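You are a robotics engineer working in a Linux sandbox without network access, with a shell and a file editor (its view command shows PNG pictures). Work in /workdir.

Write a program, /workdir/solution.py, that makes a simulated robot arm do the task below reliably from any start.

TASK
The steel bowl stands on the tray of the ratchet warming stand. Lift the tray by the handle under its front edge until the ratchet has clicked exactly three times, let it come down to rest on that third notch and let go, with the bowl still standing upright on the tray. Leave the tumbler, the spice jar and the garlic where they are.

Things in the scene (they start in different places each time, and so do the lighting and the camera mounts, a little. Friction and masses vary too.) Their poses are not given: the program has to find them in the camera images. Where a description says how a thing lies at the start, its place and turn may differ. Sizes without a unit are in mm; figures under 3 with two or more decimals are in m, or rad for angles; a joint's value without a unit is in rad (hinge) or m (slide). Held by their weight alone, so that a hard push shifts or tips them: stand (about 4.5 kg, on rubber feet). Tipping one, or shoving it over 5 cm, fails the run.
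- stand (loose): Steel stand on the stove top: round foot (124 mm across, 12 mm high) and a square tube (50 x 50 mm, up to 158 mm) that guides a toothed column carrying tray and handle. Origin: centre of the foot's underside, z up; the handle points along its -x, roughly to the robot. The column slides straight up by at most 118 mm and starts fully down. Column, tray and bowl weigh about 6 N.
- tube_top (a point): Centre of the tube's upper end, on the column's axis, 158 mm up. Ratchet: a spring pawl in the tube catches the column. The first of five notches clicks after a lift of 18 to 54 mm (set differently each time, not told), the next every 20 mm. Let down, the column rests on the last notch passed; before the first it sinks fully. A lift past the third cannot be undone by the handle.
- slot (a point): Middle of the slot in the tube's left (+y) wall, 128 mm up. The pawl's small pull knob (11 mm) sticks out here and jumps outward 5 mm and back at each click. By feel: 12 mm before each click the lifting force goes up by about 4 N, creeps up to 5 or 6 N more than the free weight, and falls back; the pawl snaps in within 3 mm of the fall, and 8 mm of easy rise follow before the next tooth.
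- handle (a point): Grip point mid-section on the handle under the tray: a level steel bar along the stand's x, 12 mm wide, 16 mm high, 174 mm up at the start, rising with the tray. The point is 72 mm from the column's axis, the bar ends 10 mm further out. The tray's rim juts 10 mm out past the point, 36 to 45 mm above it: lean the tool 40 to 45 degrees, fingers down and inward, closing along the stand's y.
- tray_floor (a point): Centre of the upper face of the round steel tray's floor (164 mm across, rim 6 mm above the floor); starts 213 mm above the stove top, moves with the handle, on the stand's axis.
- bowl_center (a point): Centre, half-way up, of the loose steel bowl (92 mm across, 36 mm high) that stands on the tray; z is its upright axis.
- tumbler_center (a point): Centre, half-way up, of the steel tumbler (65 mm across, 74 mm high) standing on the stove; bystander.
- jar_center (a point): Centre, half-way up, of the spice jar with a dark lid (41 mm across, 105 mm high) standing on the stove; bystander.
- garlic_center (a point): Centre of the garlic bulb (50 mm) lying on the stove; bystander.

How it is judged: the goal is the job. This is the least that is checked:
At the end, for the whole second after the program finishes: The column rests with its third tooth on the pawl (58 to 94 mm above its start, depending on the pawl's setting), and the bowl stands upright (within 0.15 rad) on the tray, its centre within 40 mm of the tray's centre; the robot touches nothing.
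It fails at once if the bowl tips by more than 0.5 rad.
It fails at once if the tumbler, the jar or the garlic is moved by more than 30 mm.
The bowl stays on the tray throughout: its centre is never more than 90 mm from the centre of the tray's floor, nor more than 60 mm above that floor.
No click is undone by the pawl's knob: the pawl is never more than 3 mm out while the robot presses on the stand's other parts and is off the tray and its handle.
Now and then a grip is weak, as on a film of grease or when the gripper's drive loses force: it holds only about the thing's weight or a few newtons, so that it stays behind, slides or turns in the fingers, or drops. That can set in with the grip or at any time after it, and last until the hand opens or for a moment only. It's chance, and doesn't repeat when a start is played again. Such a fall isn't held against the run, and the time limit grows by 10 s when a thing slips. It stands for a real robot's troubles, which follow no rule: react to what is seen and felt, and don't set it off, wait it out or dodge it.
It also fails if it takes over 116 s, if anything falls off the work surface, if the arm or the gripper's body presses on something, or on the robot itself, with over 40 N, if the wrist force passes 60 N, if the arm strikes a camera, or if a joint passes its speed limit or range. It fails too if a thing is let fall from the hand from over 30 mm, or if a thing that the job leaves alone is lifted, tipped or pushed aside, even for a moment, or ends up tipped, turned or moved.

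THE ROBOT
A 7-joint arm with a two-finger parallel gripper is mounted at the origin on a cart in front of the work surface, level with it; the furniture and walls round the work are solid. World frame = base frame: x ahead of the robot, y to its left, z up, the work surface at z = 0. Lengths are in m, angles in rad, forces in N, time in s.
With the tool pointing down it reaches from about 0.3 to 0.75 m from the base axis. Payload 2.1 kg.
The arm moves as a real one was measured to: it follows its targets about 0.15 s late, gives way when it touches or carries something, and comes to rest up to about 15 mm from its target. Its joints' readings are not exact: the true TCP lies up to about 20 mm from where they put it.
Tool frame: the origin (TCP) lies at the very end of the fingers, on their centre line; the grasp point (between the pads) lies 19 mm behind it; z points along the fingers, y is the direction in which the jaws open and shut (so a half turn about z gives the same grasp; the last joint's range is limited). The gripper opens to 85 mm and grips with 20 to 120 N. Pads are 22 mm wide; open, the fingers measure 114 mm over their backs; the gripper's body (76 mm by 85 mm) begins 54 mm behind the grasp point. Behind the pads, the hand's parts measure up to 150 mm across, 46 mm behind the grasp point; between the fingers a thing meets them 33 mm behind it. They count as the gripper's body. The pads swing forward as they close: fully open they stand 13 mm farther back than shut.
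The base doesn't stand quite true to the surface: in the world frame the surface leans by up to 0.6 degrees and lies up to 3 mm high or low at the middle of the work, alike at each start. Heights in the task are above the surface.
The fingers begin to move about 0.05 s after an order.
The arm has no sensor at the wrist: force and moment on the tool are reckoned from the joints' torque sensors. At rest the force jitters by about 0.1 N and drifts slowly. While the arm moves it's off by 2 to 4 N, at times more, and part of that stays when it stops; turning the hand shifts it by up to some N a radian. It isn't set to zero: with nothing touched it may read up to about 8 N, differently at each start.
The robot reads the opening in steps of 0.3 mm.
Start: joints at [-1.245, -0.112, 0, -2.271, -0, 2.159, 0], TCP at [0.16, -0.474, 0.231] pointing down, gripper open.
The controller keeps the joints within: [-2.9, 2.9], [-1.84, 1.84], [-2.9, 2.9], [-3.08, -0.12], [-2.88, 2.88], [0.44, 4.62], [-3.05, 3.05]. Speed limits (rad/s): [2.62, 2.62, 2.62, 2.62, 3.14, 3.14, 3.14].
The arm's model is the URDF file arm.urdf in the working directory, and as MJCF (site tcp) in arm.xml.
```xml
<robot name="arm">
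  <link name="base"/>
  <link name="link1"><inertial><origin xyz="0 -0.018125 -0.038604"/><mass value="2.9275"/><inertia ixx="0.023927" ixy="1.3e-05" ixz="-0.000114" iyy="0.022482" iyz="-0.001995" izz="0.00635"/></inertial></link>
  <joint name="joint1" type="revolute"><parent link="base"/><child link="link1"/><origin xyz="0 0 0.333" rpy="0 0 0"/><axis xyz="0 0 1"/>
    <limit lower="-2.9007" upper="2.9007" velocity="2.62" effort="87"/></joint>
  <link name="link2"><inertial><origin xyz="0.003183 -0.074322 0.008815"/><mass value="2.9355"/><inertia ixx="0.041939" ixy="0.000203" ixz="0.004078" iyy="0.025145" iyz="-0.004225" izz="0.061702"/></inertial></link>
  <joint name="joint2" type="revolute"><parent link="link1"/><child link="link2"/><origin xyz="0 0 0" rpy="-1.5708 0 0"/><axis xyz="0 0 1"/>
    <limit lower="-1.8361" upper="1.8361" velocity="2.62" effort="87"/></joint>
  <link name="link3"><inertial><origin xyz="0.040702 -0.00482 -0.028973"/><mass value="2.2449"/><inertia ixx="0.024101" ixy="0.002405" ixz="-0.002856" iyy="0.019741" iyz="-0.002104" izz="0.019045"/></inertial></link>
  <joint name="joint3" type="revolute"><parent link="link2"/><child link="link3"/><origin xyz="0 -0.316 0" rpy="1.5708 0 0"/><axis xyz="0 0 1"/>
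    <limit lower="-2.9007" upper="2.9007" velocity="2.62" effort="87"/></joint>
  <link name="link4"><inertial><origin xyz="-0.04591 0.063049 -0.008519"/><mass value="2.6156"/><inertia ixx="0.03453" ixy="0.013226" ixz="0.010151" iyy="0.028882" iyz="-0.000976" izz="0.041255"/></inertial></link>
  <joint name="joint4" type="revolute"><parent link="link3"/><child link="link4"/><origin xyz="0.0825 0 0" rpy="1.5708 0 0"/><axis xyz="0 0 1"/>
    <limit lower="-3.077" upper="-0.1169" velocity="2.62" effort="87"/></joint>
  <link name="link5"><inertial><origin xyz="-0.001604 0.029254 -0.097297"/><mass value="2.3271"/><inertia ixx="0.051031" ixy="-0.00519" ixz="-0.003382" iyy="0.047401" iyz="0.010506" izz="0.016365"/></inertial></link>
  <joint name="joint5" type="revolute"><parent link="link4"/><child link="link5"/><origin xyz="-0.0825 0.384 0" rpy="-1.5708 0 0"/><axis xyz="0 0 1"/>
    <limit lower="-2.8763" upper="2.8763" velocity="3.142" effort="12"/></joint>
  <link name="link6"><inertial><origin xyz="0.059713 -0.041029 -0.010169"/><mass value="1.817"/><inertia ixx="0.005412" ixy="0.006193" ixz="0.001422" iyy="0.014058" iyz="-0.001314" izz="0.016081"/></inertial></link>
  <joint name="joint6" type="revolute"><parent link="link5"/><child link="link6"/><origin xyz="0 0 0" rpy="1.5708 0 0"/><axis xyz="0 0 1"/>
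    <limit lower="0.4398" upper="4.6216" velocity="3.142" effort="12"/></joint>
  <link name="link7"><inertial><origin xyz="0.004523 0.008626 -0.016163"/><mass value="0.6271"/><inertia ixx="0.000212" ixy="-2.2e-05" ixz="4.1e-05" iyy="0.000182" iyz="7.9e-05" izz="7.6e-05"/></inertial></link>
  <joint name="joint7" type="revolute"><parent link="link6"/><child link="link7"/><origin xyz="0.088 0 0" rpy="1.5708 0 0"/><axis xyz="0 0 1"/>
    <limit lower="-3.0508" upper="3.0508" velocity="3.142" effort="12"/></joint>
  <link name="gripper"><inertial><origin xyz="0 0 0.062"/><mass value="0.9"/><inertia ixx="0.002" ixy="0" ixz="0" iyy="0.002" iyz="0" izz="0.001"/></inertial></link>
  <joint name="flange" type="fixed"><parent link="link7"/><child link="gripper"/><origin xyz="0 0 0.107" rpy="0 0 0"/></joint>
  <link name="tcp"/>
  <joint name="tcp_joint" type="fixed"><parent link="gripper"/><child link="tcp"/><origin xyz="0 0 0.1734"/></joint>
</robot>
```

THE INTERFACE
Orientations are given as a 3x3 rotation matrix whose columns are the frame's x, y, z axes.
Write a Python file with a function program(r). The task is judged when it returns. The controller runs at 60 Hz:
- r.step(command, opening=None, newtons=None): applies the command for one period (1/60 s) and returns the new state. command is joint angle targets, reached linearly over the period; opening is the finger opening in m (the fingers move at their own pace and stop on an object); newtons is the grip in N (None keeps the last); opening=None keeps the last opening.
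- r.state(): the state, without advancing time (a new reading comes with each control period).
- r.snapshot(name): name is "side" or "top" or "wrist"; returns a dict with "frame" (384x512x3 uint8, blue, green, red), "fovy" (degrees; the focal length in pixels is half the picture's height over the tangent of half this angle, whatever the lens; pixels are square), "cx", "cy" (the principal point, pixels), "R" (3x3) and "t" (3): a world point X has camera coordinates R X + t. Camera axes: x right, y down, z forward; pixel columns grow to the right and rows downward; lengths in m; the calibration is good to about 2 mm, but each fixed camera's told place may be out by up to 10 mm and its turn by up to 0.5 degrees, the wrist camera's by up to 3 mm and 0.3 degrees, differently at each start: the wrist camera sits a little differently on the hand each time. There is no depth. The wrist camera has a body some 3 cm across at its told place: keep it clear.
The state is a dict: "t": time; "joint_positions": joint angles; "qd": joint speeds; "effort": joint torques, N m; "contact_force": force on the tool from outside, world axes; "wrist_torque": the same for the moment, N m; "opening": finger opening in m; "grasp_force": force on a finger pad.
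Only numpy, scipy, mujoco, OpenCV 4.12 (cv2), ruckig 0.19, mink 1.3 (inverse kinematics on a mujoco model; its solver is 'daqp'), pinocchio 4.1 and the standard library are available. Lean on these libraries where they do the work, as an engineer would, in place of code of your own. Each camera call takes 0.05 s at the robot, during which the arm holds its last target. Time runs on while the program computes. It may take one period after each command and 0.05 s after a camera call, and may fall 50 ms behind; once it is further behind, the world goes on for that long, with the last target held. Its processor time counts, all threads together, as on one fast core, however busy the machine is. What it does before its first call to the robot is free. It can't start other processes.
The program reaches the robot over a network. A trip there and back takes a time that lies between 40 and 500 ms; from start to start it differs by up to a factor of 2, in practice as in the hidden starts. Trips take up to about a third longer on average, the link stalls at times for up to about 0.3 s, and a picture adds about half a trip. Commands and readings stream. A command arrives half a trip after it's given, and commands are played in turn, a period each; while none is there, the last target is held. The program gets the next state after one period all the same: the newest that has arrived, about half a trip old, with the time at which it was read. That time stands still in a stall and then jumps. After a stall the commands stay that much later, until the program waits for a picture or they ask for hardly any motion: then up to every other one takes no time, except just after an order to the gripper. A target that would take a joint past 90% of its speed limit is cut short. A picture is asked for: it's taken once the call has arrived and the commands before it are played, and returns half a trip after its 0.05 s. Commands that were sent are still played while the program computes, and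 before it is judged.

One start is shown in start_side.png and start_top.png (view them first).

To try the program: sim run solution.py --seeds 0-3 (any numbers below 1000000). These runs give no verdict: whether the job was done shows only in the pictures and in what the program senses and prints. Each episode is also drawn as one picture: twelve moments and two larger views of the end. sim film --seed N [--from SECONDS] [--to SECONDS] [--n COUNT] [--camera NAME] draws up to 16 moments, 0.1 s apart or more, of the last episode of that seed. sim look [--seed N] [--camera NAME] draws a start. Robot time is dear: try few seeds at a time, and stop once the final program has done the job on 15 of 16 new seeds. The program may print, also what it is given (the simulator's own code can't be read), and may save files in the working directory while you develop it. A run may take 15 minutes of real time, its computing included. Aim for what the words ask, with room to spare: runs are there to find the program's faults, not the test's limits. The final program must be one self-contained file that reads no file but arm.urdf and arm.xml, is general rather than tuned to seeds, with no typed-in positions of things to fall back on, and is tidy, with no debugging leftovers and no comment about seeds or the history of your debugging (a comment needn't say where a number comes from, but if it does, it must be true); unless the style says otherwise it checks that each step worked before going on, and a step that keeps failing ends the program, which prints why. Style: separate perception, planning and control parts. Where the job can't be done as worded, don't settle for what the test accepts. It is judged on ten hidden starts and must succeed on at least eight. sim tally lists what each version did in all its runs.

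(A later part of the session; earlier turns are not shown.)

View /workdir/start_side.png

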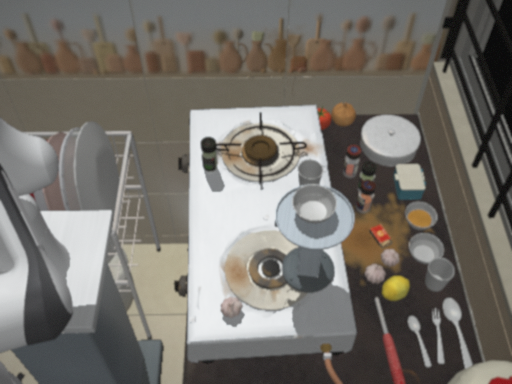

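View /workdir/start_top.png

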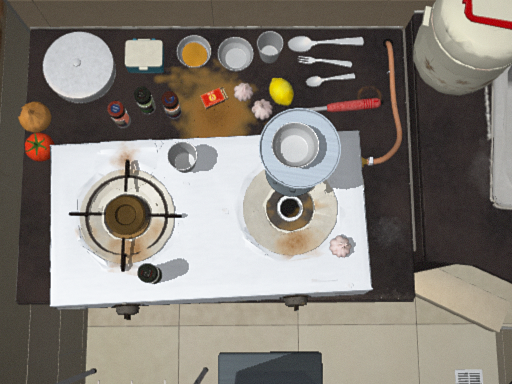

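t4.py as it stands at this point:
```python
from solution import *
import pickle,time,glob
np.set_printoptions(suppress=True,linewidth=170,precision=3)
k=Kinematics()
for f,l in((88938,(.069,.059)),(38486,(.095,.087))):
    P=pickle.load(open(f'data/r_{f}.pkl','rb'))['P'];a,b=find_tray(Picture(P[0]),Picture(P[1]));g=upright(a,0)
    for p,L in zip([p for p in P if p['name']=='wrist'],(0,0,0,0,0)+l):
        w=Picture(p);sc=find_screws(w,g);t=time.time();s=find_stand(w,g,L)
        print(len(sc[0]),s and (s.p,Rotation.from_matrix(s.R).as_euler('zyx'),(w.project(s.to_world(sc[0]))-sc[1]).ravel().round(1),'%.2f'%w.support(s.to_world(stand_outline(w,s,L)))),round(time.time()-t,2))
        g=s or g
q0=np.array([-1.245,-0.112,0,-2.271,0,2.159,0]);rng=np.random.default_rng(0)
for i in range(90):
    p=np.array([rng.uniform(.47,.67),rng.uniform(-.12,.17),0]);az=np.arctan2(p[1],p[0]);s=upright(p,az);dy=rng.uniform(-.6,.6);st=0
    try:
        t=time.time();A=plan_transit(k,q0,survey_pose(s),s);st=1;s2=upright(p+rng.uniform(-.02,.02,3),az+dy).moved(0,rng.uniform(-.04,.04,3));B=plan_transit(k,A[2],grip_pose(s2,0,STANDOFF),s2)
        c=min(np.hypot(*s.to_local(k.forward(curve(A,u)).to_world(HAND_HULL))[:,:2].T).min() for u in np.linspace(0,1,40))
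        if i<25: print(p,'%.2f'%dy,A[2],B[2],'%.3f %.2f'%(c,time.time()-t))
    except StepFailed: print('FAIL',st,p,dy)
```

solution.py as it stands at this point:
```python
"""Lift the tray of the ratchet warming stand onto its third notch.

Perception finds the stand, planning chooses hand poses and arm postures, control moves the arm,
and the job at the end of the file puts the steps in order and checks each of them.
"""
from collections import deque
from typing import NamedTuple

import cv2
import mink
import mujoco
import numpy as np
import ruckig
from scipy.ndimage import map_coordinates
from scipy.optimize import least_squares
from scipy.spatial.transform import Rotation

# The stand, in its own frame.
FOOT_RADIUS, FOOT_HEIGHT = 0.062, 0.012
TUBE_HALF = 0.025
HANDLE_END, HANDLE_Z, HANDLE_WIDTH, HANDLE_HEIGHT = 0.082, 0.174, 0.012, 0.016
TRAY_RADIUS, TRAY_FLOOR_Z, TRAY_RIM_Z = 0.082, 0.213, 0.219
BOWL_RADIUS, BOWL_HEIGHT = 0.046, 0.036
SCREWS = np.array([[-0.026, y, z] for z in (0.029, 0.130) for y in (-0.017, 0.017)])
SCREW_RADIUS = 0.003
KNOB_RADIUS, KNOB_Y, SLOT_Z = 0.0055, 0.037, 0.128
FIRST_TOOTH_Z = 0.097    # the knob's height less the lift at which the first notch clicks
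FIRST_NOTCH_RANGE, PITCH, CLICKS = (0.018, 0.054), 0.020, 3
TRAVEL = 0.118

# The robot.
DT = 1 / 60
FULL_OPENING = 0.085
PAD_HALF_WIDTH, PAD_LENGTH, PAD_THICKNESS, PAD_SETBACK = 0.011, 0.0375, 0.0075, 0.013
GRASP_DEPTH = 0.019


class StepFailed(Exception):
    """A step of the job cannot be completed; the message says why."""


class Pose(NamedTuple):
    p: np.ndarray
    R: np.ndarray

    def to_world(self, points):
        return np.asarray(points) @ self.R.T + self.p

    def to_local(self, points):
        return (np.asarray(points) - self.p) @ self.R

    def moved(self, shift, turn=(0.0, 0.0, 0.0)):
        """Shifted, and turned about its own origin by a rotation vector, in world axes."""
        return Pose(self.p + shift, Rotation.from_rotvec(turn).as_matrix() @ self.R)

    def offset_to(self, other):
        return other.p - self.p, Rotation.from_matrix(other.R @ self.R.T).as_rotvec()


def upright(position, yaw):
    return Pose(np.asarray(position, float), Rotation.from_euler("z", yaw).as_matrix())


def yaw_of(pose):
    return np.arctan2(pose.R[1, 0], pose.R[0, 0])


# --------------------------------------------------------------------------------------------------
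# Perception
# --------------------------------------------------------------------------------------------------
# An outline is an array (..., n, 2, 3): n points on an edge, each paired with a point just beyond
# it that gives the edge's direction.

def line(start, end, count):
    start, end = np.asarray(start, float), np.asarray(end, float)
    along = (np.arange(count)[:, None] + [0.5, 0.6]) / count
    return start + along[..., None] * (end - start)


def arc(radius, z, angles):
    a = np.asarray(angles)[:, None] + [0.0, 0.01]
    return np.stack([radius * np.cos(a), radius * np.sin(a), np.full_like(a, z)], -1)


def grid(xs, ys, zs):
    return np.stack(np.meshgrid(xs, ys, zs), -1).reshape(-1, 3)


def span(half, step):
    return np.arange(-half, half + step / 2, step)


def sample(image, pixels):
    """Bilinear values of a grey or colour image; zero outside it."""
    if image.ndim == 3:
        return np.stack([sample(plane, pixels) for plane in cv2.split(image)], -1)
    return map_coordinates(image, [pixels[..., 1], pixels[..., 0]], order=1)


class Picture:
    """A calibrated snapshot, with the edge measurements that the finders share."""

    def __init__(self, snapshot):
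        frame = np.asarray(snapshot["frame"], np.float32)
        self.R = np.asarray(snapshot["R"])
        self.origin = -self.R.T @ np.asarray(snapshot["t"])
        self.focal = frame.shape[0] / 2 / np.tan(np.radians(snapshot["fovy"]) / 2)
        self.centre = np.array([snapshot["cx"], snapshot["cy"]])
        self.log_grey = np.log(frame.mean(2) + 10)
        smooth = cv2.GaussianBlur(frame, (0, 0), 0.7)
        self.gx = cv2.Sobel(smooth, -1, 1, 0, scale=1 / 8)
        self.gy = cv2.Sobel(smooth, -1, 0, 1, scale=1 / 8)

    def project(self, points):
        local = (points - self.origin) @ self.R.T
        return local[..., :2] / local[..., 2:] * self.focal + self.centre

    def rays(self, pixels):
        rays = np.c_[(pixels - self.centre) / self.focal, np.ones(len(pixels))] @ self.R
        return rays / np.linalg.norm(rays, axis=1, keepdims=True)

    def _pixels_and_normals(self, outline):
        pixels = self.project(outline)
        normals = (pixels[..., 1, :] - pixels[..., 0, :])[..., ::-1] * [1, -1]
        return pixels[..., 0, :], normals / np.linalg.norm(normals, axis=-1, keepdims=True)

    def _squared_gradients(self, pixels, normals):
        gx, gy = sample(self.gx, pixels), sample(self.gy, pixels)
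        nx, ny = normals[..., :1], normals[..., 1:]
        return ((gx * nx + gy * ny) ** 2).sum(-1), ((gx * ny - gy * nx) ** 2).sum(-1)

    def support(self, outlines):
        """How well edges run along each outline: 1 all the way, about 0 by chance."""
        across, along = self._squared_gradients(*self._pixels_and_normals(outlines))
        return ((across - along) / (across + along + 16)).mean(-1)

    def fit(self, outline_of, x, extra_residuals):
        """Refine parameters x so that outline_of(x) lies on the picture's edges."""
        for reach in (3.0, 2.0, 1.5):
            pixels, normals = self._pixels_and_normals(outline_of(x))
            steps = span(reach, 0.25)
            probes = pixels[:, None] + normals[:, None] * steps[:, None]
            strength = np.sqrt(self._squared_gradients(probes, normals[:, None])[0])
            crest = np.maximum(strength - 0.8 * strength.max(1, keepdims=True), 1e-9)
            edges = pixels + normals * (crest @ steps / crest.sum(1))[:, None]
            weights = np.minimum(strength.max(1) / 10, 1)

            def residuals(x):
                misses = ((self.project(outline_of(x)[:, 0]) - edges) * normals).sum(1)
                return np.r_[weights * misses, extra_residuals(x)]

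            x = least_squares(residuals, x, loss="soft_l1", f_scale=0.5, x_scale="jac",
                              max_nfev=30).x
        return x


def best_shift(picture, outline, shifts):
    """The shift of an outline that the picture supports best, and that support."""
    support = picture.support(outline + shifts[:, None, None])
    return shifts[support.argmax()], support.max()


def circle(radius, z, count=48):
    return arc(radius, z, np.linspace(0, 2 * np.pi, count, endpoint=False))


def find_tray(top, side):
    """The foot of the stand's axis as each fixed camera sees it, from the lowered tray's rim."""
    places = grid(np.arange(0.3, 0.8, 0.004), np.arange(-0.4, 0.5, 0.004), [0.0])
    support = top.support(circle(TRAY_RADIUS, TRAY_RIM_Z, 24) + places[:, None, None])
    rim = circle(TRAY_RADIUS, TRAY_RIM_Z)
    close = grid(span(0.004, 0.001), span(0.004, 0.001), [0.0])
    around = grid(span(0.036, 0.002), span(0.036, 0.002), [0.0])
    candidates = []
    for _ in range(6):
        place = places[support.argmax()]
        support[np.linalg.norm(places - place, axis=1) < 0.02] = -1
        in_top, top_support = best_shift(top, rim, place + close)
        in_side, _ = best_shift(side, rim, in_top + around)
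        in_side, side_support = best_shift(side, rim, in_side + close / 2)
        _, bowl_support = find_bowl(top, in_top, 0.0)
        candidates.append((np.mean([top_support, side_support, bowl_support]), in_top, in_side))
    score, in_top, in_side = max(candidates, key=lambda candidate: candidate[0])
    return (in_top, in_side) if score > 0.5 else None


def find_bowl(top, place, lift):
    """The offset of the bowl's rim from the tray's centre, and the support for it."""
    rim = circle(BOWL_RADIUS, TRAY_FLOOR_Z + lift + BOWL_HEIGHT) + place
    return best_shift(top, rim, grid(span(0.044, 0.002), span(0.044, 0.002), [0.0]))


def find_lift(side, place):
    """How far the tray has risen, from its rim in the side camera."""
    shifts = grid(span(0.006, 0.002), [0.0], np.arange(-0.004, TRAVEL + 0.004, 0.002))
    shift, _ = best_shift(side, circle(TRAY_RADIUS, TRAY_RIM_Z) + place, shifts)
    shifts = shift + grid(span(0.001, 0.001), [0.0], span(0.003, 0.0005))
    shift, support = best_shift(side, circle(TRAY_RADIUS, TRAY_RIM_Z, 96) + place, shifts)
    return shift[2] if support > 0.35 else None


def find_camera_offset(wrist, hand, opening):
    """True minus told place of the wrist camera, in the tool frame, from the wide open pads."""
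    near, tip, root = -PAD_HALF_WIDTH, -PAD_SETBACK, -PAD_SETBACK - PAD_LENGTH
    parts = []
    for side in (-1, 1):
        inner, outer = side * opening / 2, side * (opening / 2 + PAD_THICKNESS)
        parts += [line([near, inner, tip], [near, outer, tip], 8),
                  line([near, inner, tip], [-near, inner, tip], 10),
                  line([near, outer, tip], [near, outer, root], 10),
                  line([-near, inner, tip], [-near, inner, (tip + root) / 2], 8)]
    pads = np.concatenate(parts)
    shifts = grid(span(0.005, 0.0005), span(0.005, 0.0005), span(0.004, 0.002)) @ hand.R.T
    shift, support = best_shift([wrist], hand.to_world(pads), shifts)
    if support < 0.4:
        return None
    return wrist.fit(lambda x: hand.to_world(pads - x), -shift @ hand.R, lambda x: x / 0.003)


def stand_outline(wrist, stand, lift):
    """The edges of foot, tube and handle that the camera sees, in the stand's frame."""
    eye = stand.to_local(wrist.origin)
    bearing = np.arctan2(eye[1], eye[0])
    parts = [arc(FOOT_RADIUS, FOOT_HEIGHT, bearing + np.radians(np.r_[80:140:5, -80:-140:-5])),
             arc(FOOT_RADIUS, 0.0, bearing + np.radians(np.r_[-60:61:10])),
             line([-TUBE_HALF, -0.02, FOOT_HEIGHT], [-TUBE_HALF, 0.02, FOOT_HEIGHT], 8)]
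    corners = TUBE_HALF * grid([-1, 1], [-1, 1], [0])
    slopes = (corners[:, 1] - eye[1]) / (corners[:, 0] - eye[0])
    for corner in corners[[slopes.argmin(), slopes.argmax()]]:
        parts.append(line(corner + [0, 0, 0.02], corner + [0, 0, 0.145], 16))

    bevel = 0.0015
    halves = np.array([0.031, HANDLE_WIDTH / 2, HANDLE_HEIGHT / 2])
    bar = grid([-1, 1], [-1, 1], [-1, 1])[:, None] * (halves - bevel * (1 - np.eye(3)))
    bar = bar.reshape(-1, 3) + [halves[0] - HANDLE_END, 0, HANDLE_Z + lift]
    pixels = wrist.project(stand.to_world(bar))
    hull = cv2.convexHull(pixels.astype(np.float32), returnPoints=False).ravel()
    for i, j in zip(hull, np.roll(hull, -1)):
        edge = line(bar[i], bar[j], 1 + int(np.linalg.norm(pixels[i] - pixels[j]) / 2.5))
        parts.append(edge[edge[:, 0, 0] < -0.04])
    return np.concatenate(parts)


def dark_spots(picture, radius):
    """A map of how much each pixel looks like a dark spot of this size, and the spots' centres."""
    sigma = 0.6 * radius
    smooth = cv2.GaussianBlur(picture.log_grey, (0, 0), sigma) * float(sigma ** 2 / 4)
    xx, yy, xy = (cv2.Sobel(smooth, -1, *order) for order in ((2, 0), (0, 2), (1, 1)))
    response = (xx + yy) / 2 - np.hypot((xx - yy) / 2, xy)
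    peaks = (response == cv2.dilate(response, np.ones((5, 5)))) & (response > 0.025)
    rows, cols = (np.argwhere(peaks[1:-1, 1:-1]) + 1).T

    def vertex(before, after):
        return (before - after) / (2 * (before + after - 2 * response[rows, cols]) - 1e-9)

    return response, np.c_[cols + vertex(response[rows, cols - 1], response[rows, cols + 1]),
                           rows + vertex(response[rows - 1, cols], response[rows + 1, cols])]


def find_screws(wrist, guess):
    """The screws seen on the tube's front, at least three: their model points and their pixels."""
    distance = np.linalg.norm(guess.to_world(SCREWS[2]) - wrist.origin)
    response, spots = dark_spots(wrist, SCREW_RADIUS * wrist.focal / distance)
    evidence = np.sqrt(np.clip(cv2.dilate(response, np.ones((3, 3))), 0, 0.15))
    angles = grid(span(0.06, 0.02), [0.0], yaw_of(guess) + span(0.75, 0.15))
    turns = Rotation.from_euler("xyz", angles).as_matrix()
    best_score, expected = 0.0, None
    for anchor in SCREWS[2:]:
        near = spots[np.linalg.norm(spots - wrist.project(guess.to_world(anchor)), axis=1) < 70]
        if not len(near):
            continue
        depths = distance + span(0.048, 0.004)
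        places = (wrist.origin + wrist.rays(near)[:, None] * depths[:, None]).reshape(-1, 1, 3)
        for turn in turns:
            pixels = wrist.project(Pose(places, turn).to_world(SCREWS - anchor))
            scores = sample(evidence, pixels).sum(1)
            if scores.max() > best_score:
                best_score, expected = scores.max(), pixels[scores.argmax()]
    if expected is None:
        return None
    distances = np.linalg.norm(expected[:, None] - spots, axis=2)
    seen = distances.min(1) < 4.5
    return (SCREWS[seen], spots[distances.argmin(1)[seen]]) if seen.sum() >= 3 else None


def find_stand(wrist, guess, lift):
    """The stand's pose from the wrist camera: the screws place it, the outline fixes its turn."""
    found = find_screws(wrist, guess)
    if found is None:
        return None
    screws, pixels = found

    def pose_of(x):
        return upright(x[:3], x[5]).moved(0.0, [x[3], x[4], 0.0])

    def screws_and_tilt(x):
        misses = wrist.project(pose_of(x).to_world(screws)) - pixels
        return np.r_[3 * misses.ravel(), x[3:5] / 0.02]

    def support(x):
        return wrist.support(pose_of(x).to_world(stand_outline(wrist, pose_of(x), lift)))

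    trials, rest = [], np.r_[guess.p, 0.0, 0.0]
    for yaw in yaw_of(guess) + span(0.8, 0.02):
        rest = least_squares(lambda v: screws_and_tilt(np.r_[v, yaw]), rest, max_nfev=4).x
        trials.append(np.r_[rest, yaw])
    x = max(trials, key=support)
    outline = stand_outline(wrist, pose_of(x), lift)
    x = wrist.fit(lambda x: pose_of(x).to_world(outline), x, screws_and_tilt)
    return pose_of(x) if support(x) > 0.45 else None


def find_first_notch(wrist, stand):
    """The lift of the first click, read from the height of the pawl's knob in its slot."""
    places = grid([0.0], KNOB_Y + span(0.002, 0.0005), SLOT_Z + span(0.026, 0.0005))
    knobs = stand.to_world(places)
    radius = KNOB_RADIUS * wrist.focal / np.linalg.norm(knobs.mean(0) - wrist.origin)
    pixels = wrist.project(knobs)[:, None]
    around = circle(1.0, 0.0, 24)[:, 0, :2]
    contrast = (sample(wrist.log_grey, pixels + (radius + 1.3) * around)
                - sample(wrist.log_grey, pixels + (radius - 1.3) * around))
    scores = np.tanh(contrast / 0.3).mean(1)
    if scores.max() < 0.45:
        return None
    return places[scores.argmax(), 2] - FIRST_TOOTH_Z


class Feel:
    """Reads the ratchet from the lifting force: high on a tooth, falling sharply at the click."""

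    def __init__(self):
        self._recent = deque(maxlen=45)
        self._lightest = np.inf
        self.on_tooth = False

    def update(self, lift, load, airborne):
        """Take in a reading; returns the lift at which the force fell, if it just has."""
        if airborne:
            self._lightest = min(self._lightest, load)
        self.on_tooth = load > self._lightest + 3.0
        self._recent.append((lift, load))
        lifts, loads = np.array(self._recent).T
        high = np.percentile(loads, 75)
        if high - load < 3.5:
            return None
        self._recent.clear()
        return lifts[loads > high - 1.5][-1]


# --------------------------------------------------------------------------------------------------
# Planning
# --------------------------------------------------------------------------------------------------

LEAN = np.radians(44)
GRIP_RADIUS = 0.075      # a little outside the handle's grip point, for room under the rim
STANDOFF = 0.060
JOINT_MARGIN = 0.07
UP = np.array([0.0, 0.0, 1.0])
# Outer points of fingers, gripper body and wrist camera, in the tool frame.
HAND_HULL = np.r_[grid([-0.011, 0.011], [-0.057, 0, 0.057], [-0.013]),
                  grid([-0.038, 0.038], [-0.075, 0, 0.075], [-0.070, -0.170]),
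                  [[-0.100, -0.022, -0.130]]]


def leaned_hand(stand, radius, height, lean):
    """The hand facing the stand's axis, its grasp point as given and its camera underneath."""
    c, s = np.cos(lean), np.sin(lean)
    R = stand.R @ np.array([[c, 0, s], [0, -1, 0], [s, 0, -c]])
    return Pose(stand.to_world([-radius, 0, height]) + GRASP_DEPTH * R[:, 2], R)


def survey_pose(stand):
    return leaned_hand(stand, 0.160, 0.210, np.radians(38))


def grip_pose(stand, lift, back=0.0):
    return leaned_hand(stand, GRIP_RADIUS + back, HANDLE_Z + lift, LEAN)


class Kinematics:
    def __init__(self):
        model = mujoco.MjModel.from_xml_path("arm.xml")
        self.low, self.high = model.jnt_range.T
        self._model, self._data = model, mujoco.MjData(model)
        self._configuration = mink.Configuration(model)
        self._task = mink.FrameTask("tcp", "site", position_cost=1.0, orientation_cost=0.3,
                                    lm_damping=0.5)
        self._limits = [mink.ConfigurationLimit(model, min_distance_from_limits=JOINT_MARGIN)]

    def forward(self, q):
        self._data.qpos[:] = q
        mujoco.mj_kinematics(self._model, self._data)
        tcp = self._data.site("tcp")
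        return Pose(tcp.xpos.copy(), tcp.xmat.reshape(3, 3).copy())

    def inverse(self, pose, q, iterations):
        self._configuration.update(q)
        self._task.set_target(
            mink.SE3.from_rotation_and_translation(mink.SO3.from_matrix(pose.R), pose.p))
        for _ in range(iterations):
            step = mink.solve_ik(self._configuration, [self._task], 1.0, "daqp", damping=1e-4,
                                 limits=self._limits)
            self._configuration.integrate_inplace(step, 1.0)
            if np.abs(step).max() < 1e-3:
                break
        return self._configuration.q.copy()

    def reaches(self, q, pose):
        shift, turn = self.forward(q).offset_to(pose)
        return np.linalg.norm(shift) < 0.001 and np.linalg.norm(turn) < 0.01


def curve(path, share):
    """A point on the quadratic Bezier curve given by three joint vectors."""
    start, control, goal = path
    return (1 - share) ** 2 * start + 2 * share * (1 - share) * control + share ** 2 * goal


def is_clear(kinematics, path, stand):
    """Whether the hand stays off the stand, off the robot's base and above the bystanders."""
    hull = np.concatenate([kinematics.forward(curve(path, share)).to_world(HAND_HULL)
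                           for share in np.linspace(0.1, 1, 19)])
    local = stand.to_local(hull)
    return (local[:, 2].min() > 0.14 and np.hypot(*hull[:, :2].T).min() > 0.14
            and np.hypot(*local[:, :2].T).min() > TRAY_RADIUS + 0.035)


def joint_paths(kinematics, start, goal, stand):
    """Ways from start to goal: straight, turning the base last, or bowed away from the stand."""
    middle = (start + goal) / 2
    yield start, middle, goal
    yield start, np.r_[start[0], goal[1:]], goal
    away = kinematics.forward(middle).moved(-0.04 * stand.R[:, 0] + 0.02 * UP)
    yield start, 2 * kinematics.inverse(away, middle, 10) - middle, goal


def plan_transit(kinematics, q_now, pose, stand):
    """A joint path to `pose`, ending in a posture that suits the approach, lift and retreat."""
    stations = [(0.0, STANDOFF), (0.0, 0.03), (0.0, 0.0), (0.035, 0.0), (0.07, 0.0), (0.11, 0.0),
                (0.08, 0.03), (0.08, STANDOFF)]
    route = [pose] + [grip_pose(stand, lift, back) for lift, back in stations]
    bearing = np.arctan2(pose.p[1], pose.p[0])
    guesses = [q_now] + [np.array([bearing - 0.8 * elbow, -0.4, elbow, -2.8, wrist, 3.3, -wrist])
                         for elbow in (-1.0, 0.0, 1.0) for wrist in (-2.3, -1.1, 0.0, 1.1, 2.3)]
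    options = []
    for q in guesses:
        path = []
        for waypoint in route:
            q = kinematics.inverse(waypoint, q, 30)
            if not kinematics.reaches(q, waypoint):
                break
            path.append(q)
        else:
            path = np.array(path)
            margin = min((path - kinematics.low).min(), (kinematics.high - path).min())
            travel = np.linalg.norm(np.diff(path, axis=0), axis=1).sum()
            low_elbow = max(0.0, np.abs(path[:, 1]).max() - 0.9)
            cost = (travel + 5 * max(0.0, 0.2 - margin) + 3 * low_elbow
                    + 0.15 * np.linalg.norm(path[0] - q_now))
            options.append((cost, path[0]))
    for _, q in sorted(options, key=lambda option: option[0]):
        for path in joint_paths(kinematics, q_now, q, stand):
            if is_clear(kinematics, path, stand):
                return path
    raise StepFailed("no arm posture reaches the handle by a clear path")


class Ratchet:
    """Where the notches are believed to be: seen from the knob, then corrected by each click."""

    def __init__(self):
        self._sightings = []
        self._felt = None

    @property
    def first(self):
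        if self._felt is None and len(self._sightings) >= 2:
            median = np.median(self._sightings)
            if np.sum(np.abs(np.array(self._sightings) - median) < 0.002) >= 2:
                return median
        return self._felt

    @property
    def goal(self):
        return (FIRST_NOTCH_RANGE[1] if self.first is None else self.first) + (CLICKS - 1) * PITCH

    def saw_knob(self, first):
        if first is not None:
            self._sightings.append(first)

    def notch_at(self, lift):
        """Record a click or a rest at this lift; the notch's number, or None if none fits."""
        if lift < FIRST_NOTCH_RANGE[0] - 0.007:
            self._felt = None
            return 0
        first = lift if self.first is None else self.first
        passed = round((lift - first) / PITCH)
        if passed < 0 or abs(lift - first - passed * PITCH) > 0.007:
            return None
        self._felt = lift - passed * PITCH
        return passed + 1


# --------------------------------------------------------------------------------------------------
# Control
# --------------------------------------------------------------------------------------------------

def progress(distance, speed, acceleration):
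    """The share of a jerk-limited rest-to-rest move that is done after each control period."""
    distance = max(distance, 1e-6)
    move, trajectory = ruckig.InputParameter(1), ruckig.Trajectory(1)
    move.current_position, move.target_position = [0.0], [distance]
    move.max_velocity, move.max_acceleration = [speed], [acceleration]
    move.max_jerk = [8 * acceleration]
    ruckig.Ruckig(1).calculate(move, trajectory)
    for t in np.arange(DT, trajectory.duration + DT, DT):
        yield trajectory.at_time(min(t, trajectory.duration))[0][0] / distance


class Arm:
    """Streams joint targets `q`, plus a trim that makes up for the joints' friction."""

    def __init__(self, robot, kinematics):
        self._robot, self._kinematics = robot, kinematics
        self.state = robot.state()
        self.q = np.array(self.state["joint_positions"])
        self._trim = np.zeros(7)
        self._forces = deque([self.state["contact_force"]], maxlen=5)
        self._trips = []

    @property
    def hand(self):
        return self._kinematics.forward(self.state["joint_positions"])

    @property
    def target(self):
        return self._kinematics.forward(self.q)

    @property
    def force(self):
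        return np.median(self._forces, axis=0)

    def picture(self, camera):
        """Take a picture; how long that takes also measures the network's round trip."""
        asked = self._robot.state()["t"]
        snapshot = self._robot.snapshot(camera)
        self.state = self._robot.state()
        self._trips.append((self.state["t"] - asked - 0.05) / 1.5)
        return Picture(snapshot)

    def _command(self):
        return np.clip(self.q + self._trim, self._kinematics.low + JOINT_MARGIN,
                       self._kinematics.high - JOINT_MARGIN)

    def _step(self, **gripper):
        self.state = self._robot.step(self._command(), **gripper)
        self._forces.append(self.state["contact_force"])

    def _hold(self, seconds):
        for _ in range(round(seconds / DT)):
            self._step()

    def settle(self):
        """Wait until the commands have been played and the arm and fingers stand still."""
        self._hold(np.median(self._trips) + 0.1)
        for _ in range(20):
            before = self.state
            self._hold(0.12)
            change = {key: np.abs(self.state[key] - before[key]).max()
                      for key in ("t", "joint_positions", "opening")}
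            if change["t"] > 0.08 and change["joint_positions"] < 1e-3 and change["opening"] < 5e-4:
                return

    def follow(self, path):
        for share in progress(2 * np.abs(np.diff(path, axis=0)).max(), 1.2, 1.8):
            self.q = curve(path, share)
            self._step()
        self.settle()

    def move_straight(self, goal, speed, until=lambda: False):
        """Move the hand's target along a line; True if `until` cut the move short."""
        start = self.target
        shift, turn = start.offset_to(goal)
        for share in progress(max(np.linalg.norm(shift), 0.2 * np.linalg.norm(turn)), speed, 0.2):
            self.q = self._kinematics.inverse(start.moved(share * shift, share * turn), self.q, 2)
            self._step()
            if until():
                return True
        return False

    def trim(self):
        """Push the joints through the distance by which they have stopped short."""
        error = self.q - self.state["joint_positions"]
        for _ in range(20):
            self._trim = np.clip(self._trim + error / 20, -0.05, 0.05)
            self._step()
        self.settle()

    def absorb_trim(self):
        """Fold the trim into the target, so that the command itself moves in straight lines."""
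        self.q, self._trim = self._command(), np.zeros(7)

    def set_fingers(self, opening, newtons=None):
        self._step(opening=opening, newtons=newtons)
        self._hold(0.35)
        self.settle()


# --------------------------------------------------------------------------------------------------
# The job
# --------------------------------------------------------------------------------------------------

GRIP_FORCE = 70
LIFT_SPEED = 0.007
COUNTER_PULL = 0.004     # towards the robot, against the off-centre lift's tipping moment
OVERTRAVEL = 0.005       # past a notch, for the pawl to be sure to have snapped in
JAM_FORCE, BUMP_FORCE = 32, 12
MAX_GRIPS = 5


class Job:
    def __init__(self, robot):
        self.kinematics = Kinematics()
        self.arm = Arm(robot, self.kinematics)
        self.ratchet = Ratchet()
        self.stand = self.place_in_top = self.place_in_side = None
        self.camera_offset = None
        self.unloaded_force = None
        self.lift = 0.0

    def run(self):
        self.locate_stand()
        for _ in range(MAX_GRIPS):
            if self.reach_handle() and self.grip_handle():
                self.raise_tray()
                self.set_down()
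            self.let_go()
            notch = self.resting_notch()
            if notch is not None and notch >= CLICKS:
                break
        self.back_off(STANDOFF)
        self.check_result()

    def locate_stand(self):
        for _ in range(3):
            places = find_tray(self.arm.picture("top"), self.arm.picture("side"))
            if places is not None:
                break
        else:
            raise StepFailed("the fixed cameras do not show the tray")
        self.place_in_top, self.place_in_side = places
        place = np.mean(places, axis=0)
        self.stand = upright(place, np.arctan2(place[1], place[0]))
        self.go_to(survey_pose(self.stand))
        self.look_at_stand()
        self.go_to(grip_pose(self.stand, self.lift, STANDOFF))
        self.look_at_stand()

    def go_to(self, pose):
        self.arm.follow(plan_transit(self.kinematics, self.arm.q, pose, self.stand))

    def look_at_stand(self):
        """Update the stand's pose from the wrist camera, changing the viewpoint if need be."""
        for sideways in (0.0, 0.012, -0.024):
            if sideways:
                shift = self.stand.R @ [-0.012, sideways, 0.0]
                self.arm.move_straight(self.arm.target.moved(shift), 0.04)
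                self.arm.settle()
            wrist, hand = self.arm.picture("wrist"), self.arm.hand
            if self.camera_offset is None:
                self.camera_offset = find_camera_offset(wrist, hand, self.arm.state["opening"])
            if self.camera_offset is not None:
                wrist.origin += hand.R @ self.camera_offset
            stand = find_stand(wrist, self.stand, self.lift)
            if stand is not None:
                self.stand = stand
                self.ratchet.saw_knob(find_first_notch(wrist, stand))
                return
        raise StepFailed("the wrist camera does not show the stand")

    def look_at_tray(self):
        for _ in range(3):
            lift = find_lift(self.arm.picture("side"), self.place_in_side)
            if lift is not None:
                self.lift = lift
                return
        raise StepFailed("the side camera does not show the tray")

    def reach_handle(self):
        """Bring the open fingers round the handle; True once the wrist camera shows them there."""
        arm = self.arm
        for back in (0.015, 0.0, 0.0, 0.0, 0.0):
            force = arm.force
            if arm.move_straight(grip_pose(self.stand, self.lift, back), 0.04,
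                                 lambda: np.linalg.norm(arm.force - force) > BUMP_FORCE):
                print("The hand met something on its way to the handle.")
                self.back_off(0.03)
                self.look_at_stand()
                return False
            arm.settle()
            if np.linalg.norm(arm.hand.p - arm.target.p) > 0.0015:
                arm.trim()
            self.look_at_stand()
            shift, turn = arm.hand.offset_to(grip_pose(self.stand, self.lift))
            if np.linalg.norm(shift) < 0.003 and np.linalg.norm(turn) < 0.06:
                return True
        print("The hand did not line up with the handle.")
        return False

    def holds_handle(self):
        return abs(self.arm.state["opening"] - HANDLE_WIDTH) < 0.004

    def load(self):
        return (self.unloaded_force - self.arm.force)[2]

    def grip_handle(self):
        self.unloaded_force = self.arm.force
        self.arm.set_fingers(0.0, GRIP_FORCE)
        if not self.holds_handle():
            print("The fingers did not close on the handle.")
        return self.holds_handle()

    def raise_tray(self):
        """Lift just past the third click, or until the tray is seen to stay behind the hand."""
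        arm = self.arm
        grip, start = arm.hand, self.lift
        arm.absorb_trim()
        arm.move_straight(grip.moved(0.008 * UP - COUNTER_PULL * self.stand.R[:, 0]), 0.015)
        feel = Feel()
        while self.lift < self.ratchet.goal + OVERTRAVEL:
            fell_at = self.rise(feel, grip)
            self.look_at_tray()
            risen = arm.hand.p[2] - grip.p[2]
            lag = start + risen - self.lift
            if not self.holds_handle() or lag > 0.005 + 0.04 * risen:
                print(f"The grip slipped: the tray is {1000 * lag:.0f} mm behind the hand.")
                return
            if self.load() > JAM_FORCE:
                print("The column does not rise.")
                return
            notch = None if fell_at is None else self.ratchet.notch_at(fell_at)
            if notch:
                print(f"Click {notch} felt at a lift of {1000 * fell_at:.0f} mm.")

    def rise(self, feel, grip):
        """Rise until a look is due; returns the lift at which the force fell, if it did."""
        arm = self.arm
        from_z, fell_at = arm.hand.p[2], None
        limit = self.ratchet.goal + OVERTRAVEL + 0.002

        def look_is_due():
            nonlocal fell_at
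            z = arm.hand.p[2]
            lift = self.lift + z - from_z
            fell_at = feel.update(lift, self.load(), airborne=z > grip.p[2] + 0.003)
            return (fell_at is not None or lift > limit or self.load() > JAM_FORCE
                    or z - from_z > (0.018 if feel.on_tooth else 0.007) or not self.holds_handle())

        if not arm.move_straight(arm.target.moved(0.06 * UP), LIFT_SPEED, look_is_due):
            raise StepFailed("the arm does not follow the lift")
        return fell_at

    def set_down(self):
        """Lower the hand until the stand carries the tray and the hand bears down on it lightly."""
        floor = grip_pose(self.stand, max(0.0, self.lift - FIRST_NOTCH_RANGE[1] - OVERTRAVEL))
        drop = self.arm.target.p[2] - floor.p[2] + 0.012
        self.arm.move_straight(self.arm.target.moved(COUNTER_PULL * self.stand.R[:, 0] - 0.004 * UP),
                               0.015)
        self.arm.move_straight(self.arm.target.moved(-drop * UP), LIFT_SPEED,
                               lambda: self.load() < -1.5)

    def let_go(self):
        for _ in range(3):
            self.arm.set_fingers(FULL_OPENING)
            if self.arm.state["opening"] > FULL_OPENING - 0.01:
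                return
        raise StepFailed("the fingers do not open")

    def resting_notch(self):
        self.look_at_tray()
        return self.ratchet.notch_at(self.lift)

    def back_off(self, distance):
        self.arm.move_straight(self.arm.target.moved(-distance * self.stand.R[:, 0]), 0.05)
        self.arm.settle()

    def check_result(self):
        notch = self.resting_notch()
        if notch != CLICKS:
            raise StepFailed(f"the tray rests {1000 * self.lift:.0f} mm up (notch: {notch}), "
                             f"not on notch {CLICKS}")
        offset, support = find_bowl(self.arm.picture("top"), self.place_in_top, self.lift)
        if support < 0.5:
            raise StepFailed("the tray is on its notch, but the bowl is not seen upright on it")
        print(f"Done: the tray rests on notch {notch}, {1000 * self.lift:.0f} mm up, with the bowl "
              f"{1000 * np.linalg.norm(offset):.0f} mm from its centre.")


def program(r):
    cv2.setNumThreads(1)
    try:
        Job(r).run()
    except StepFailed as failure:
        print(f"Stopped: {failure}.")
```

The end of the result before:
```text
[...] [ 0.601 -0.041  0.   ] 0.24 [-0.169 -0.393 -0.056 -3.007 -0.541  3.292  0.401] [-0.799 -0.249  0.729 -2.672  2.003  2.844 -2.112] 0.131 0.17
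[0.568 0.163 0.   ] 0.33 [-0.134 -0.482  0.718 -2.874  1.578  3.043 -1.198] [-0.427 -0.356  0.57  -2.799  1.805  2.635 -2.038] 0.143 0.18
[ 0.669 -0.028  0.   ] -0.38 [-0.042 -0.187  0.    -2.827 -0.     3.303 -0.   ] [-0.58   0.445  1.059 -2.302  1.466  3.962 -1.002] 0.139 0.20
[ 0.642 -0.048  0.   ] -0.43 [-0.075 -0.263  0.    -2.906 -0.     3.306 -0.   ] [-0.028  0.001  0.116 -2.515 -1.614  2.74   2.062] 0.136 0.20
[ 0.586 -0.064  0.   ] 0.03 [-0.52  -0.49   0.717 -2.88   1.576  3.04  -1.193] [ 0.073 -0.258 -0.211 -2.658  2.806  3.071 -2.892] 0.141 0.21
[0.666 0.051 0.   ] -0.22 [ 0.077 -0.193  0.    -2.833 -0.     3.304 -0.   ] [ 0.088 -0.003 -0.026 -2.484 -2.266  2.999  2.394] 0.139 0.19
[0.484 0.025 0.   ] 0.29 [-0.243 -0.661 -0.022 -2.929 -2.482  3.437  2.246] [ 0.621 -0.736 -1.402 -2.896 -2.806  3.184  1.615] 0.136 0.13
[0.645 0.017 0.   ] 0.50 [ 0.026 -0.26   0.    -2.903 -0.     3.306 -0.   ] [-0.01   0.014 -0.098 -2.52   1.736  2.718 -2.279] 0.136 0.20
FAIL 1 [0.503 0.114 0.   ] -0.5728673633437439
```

```bash
cd /workdir; sed -i 's/for z in (0.029, 0.130) for y in (-0.017, 0.017)/for z in (0.030, 0.132) for y in (-0.0167, 0.0167)/; s/bevel = 0.0015/bevel = 0.0025/; s/FIRST_TOOTH_Z = 0.097/FIRST_TOOTH_Z = 0.098/; s/for elbow in (-1.0, 0.0, 1.0) for wrist in (-2.3, -1.1, 0.0, 1.1, 2.3)/for elbow in span(1.0, 0.5) for wrist in span(2.4, 0.8)/' solution.py; sed -i 's/i<25/i<0/; s/range(90)/range(200)/' t4.py; OMP_NUM_THREADS=1 python3 t4.py
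cat >> wrap.py <<'E'

def _spy(cls,name,f):
    o=getattr(cls,name)
    def g(s,*a,**k):
        v=o(s,*a,**k);t=f(s,v)
        if t is not None: print('  [%.1f] %s %s'%(s.arm.state['t'],name,t))
        return v
    setattr(cls,name,g)
np.set_printoptions(suppress=True,linewidth=170,precision=2)
_spy(Job,'reach_handle',lambda s,v:f"{v} q{s.arm.q} p{s.stand.p[:2]} dyaw {yaw_of(s.stand)-np.arctan2(s.stand.p[1],s.stand.p[0]):.2f} cam {None if s.camera_offset is None else s.camera_offset*1e3} knob {np.array(s.ratchet._sightings)*1e3} trip {np.median(s.arm._trips):.2f}")
_spy(Job,'raise_tray',lambda s,v:f"{s.lift*1e3:.1f}")
E
cat solution.py wrap.py > dev.py; sim run dev.py --seeds 2-5
```

```text
4 (array([ 0.639, -0.069,  0.01 ]), array([-0.351,  0.009, -0.006]), array([-0. , -0.2,  0.3,  0. ,  0.2,  0.3, -0.1,  0.3]), '0.71') 0.35
4 (array([ 0.629, -0.066,  0.002]), array([-0.319,  0.032,  0.02 ]), array([-0.5, -0.1, -0.1, -0.1, -0.1,  0.3, -0.4,  0.4]), '0.72') 0.33
4 (array([ 0.625, -0.067,  0.002]), array([-0.323,  0.028,  0.014]), array([-0.5, -0.2,  0.3, -0.3, -0.1,  0.8, -0.2,  0.8]), '0.68') 0.36
4 (array([ 0.624, -0.067,  0.002]), array([-0.326,  0.028,  0.013]), array([-0.5, -0.4,  0.2, -0.3, -0.1,  0.7, -0.1,  0.9]), '0.74') 0.35
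4 (array([ 0.623, -0.067,  0.003]), array([-0.306,  0.027,  0.011]), array([-0.6, -0.2,  0.2, -0.7, -0.2,  1. , -0.1,  0.7]), '0.65') 0.35
4 (array([ 0.632, -0.068,  0.003]), array([-0.298, -0.003,  0.006]), array([-0.3, -0.1,  0.2, -0.2, -0.2, -0.8, -0.2, -1. ]), '0.66') 0.33
4 (array([ 0.63 , -0.066,  0.003]), array([-0.308,  0.007,  0.011]), array([-0.2, -0.5,  0.3, -0.5, -0.3,  0.2, -0. ,  0.3]), '0.60') 0.35
4 (array([0.628, 0.037, 0.01 ]), array([ 0.345,  0.002, -0.005]), array([-0.2, -0.1,  0. , -0.1, -0.1,  0.6, -0.3,  0.6]), '0.80') 0.36
4 (array([0.619, 0.024, 0.002]), array([ 0.316,  0.031, -0.035]), array([-0.1, -0.2,  0.5, -0.1,  0.1,  0.4, -0.2,  0.6]), '0.71') 0.36
4 (array([0.619, 0.023, 0.002]), array([ 0.324,  0.026, -0.038]), array([-0.3,  0.1,  0.2, -0.3,  0.1,  0.7, -0.2,  0.5]), '0.68') 0.34
4 (array([0.618, 0.022, 0.003]), array([ 0.319,  0.022, -0.033]), array([-0.2,  0. ,  0.5, -0.2, -0.1,  0.9, -0.1,  1.1]), '0.65') 0.38
4 (array([0.619, 0.022, 0.002]), array([ 0.334,  0.024, -0.031]), array([-0.6,  0.2, -0.2, -0.4, -0.9,  0.4, -1.2,  0.3]), '0.61') 0.36
4 (array([0.625, 0.021, 0.004]), array([ 0.327,  0.001, -0.03 ]), array([-0.2,  0.1,  0.1, -0.3, -0.3, -0. , -0. , -0.4]), '0.53') 0.37
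4 (array([0.622, 0.022, 0.004]), array([ 0.32 ,  0.009, -0.031]), array([-0. , -0.1,  0.4, -0.1, -0.3,  0.9, -0. ,  1. ]), '0.69') 0.37
seed 2: stopped at 4.88 s: the program stopped with an error, or used up its computing time (4.88 s, 0.92 s of it while the program computed)
  peaks (forces smoothed over 0.04 s; joint_speed as a share of its limit): {'wrist_N': 1.89, 'joint_speed': 0.47}
  printed:
    Traceback (most recent call last):
      File "/workdir/dev.py", line 818, in program
        try: _program(w)
             ~~~~~~~~^^^
      File "/workdir/dev.py", line 802, in program
        Job(r).run()
        ~~~~~~~~~~^^
      File "/workdir/dev.py", line 632, in run
        self.locate_stand()
        ~~~~~~~~~~~~~~~~~^^
      File "/workdir/dev.py", line 655, in locate_stand
        self.look_at_stand()
        ~~~~~~~~~~~~~~~~~~^^
      File "/workdir/dev.py", line 671, in look_at_stand
        self.camera_offset = find_camera_offset(wrist, hand, self.arm.state["opening"])
                             ~~~~~~~~~~~~~~~~~~^^^^^^^^^^^^^^^^^^^^^^^^^^^^^^^^^^^^^^^^
      File "/workdir/dev.py", line 214, in find_camera_offset
        shift, support = best_shift([wrist], hand.to_world(pads), shifts)
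                         ~~~~~~~~~~^^^^^^^^^^^^^^^^^^^^^^^^^^^^^^^^^^^^^^
      File "/workdir/dev.py", line 159, in best_shift
        support = picture.support(outline + shifts[:, None, None])
                  ^^^^^^^^^^^^^^^
    AttributeError: 'list' object has no attribute 'support'
    data/r_71139.pkl
seed 3: stopped at 4.88 s: the program stopped with an error, or used up its computing time (4.88 s, 0.83 s of it while the program computed)
  peaks (forces smoothed over 0.04 s; joint_speed as a share of its limit): {'wrist_N': 1.96, 'joint_speed': 0.47}
  printed:
    Traceback (most recent call last):
      File "/workdir/dev.py", line 818, in program
        try: _program(w)
             ~~~~~~~~^^^
      File "/workdir/dev.py", line 802, in program
        Job(r).run()
        ~~~~~~~~~~^^
      File "/workdir/dev.py", line 632, in run
        self.locate_stand()
        ~~~~~~~~~~~~~~~~~^^
      File "/workdir/dev.py", line 655, in locate_stand
        self.look_at_stand()
        ~~~~~~~~~~~~~~~~~~^^
      File "/workdir/dev.py", line 671, in look_at_stand
        self.camera_offset = find_camera_offset(wrist, hand, self.arm.state["opening"])
                             ~~~~~~~~~~~~~~~~~~^^^^^^^^^^^^^^^^^^^^^^^^^^^^^^^^^^^^^^^^
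      File "/workdir/dev.py", line 214, in find_camera_offset
        shift, support = best_shift([wrist], hand.to_world(pads), shifts)
                         ~~~~~~~~~~^^^^^^^^^^^^^^^^^^^^^^^^^^^^^^^^^^^^^^
      File "/workdir/dev.py", line 159, in best_shift
        support = picture.support(outline + shifts[:, None, None])
                  ^^^^^^^^^^^^^^^
    AttributeError: 'list' object has no attribute 'support'
    data/r_2841.pkl
seed 4: stopped at 6.86 s: the program stopped with an error, or used up its computing time (6.86 s, 0.85 s of it while the program computed)
  peaks (forces smoothed over 0.04 s; joint_speed as a share of its limit): {'wrist_N': 1.83, 'joint_speed': 0.31}
  printed:
    Traceback (most recent call last):
      File "/workdir/dev.py", line 818, in program
        try: _program(w)
             ~~~~~~~~^^^
      File "/workdir/dev.py", line 802, in program
        Job(r).run()
        ~~~~~~~~~~^^
      File "/workdir/dev.py", line 632, in run
        self.locate_stand()
        ~~~~~~~~~~~~~~~~~^^
      File "/workdir/dev.py", line 655, in locate_stand
        self.look_at_stand()
        ~~~~~~~~~~~~~~~~~~^^
      File "/workdir/dev.py", line 671, in look_at_stand
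        self.camera_offset = find_camera_offset(wrist, hand, self.arm.state["opening"])
                             ~~~~~~~~~~~~~~~~~~^^^^^^^^^^^^^^^^^^^^^^^^^^^^^^^^^^^^^^^^
      File "/workdir/dev.py", line 214, in find_camera_offset
        shift, support = best_shift([wrist], hand.to_world(pads), shifts)
                         ~~~~~~~~~~^^^^^^^^^^^^^^^^^^^^^^^^^^^^^^^^^^^^^^
      File "/workdir/dev.py", line 159, in best_shift
        support = picture.support(outline + shifts[:, None, None])
                  ^^^^^^^^^^^^^^^
    AttributeError: 'list' object has no attribute 'support'
    data/r_81860.pkl
seed 5: stopped at 8.70 s: the program stopped with an error, or used up its computing time (8.7 s, 0.83 s of it while the program computed)
  peaks (forces smoothed over 0.04 s; joint_speed as a share of its limit): {'wrist_N': 0.72, 'joint_speed': 0.34}
  printed:
    Traceback (most recent call last):
      File "/workdir/dev.py", line 818, in program
        try: _program(w)
             ~~~~~~~~^^^
      File "/workdir/dev.py", line 802, in program
        Job(r).run()
        ~~~~~~~~~~^^
      File "/workdir/dev.py", line 632, in run
        self.locate_stand()
        ~~~~~~~~~~~~~~~~~^^
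      File "/workdir/dev.py", line 655, in locate_stand
        self.look_at_stand()
        ~~~~~~~~~~~~~~~~~~^^
      File "/workdir/dev.py", line 671, in look_at_stand
        self.camera_offset = find_camera_offset(wrist, hand, self.arm.state["opening"])
                             ~~~~~~~~~~~~~~~~~~^^^^^^^^^^^^^^^^^^^^^^^^^^^^^^^^^^^^^^^^
      File "/workdir/dev.py", line 214, in find_camera_offset
        shift, support = best_shift([wrist], hand.to_world(pads), shifts)
                         ~~~~~~~~~~^^^^^^^^^^^^^^^^^^^^^^^^^^^^^^^^^^^^^^
      File "/workdir/dev.py", line 159, in best_shift
        support = picture.support(outline + shifts[:, None, None])
                  ^^^^^^^^^^^^^^^
    AttributeError: 'list' object has no attribute 'support'
    data/r_82059.pkl
seed 2 drawn, picture: /workdir/pics/film_19_2.png
seed 3 drawn, picture: /workdir/pics/film_19_3.png
seed 4 drawn, picture: /workdir/pics/film_19_4.png
seed 5 drawn, picture: /workdir/pics/film_19_5.png
4 run
```

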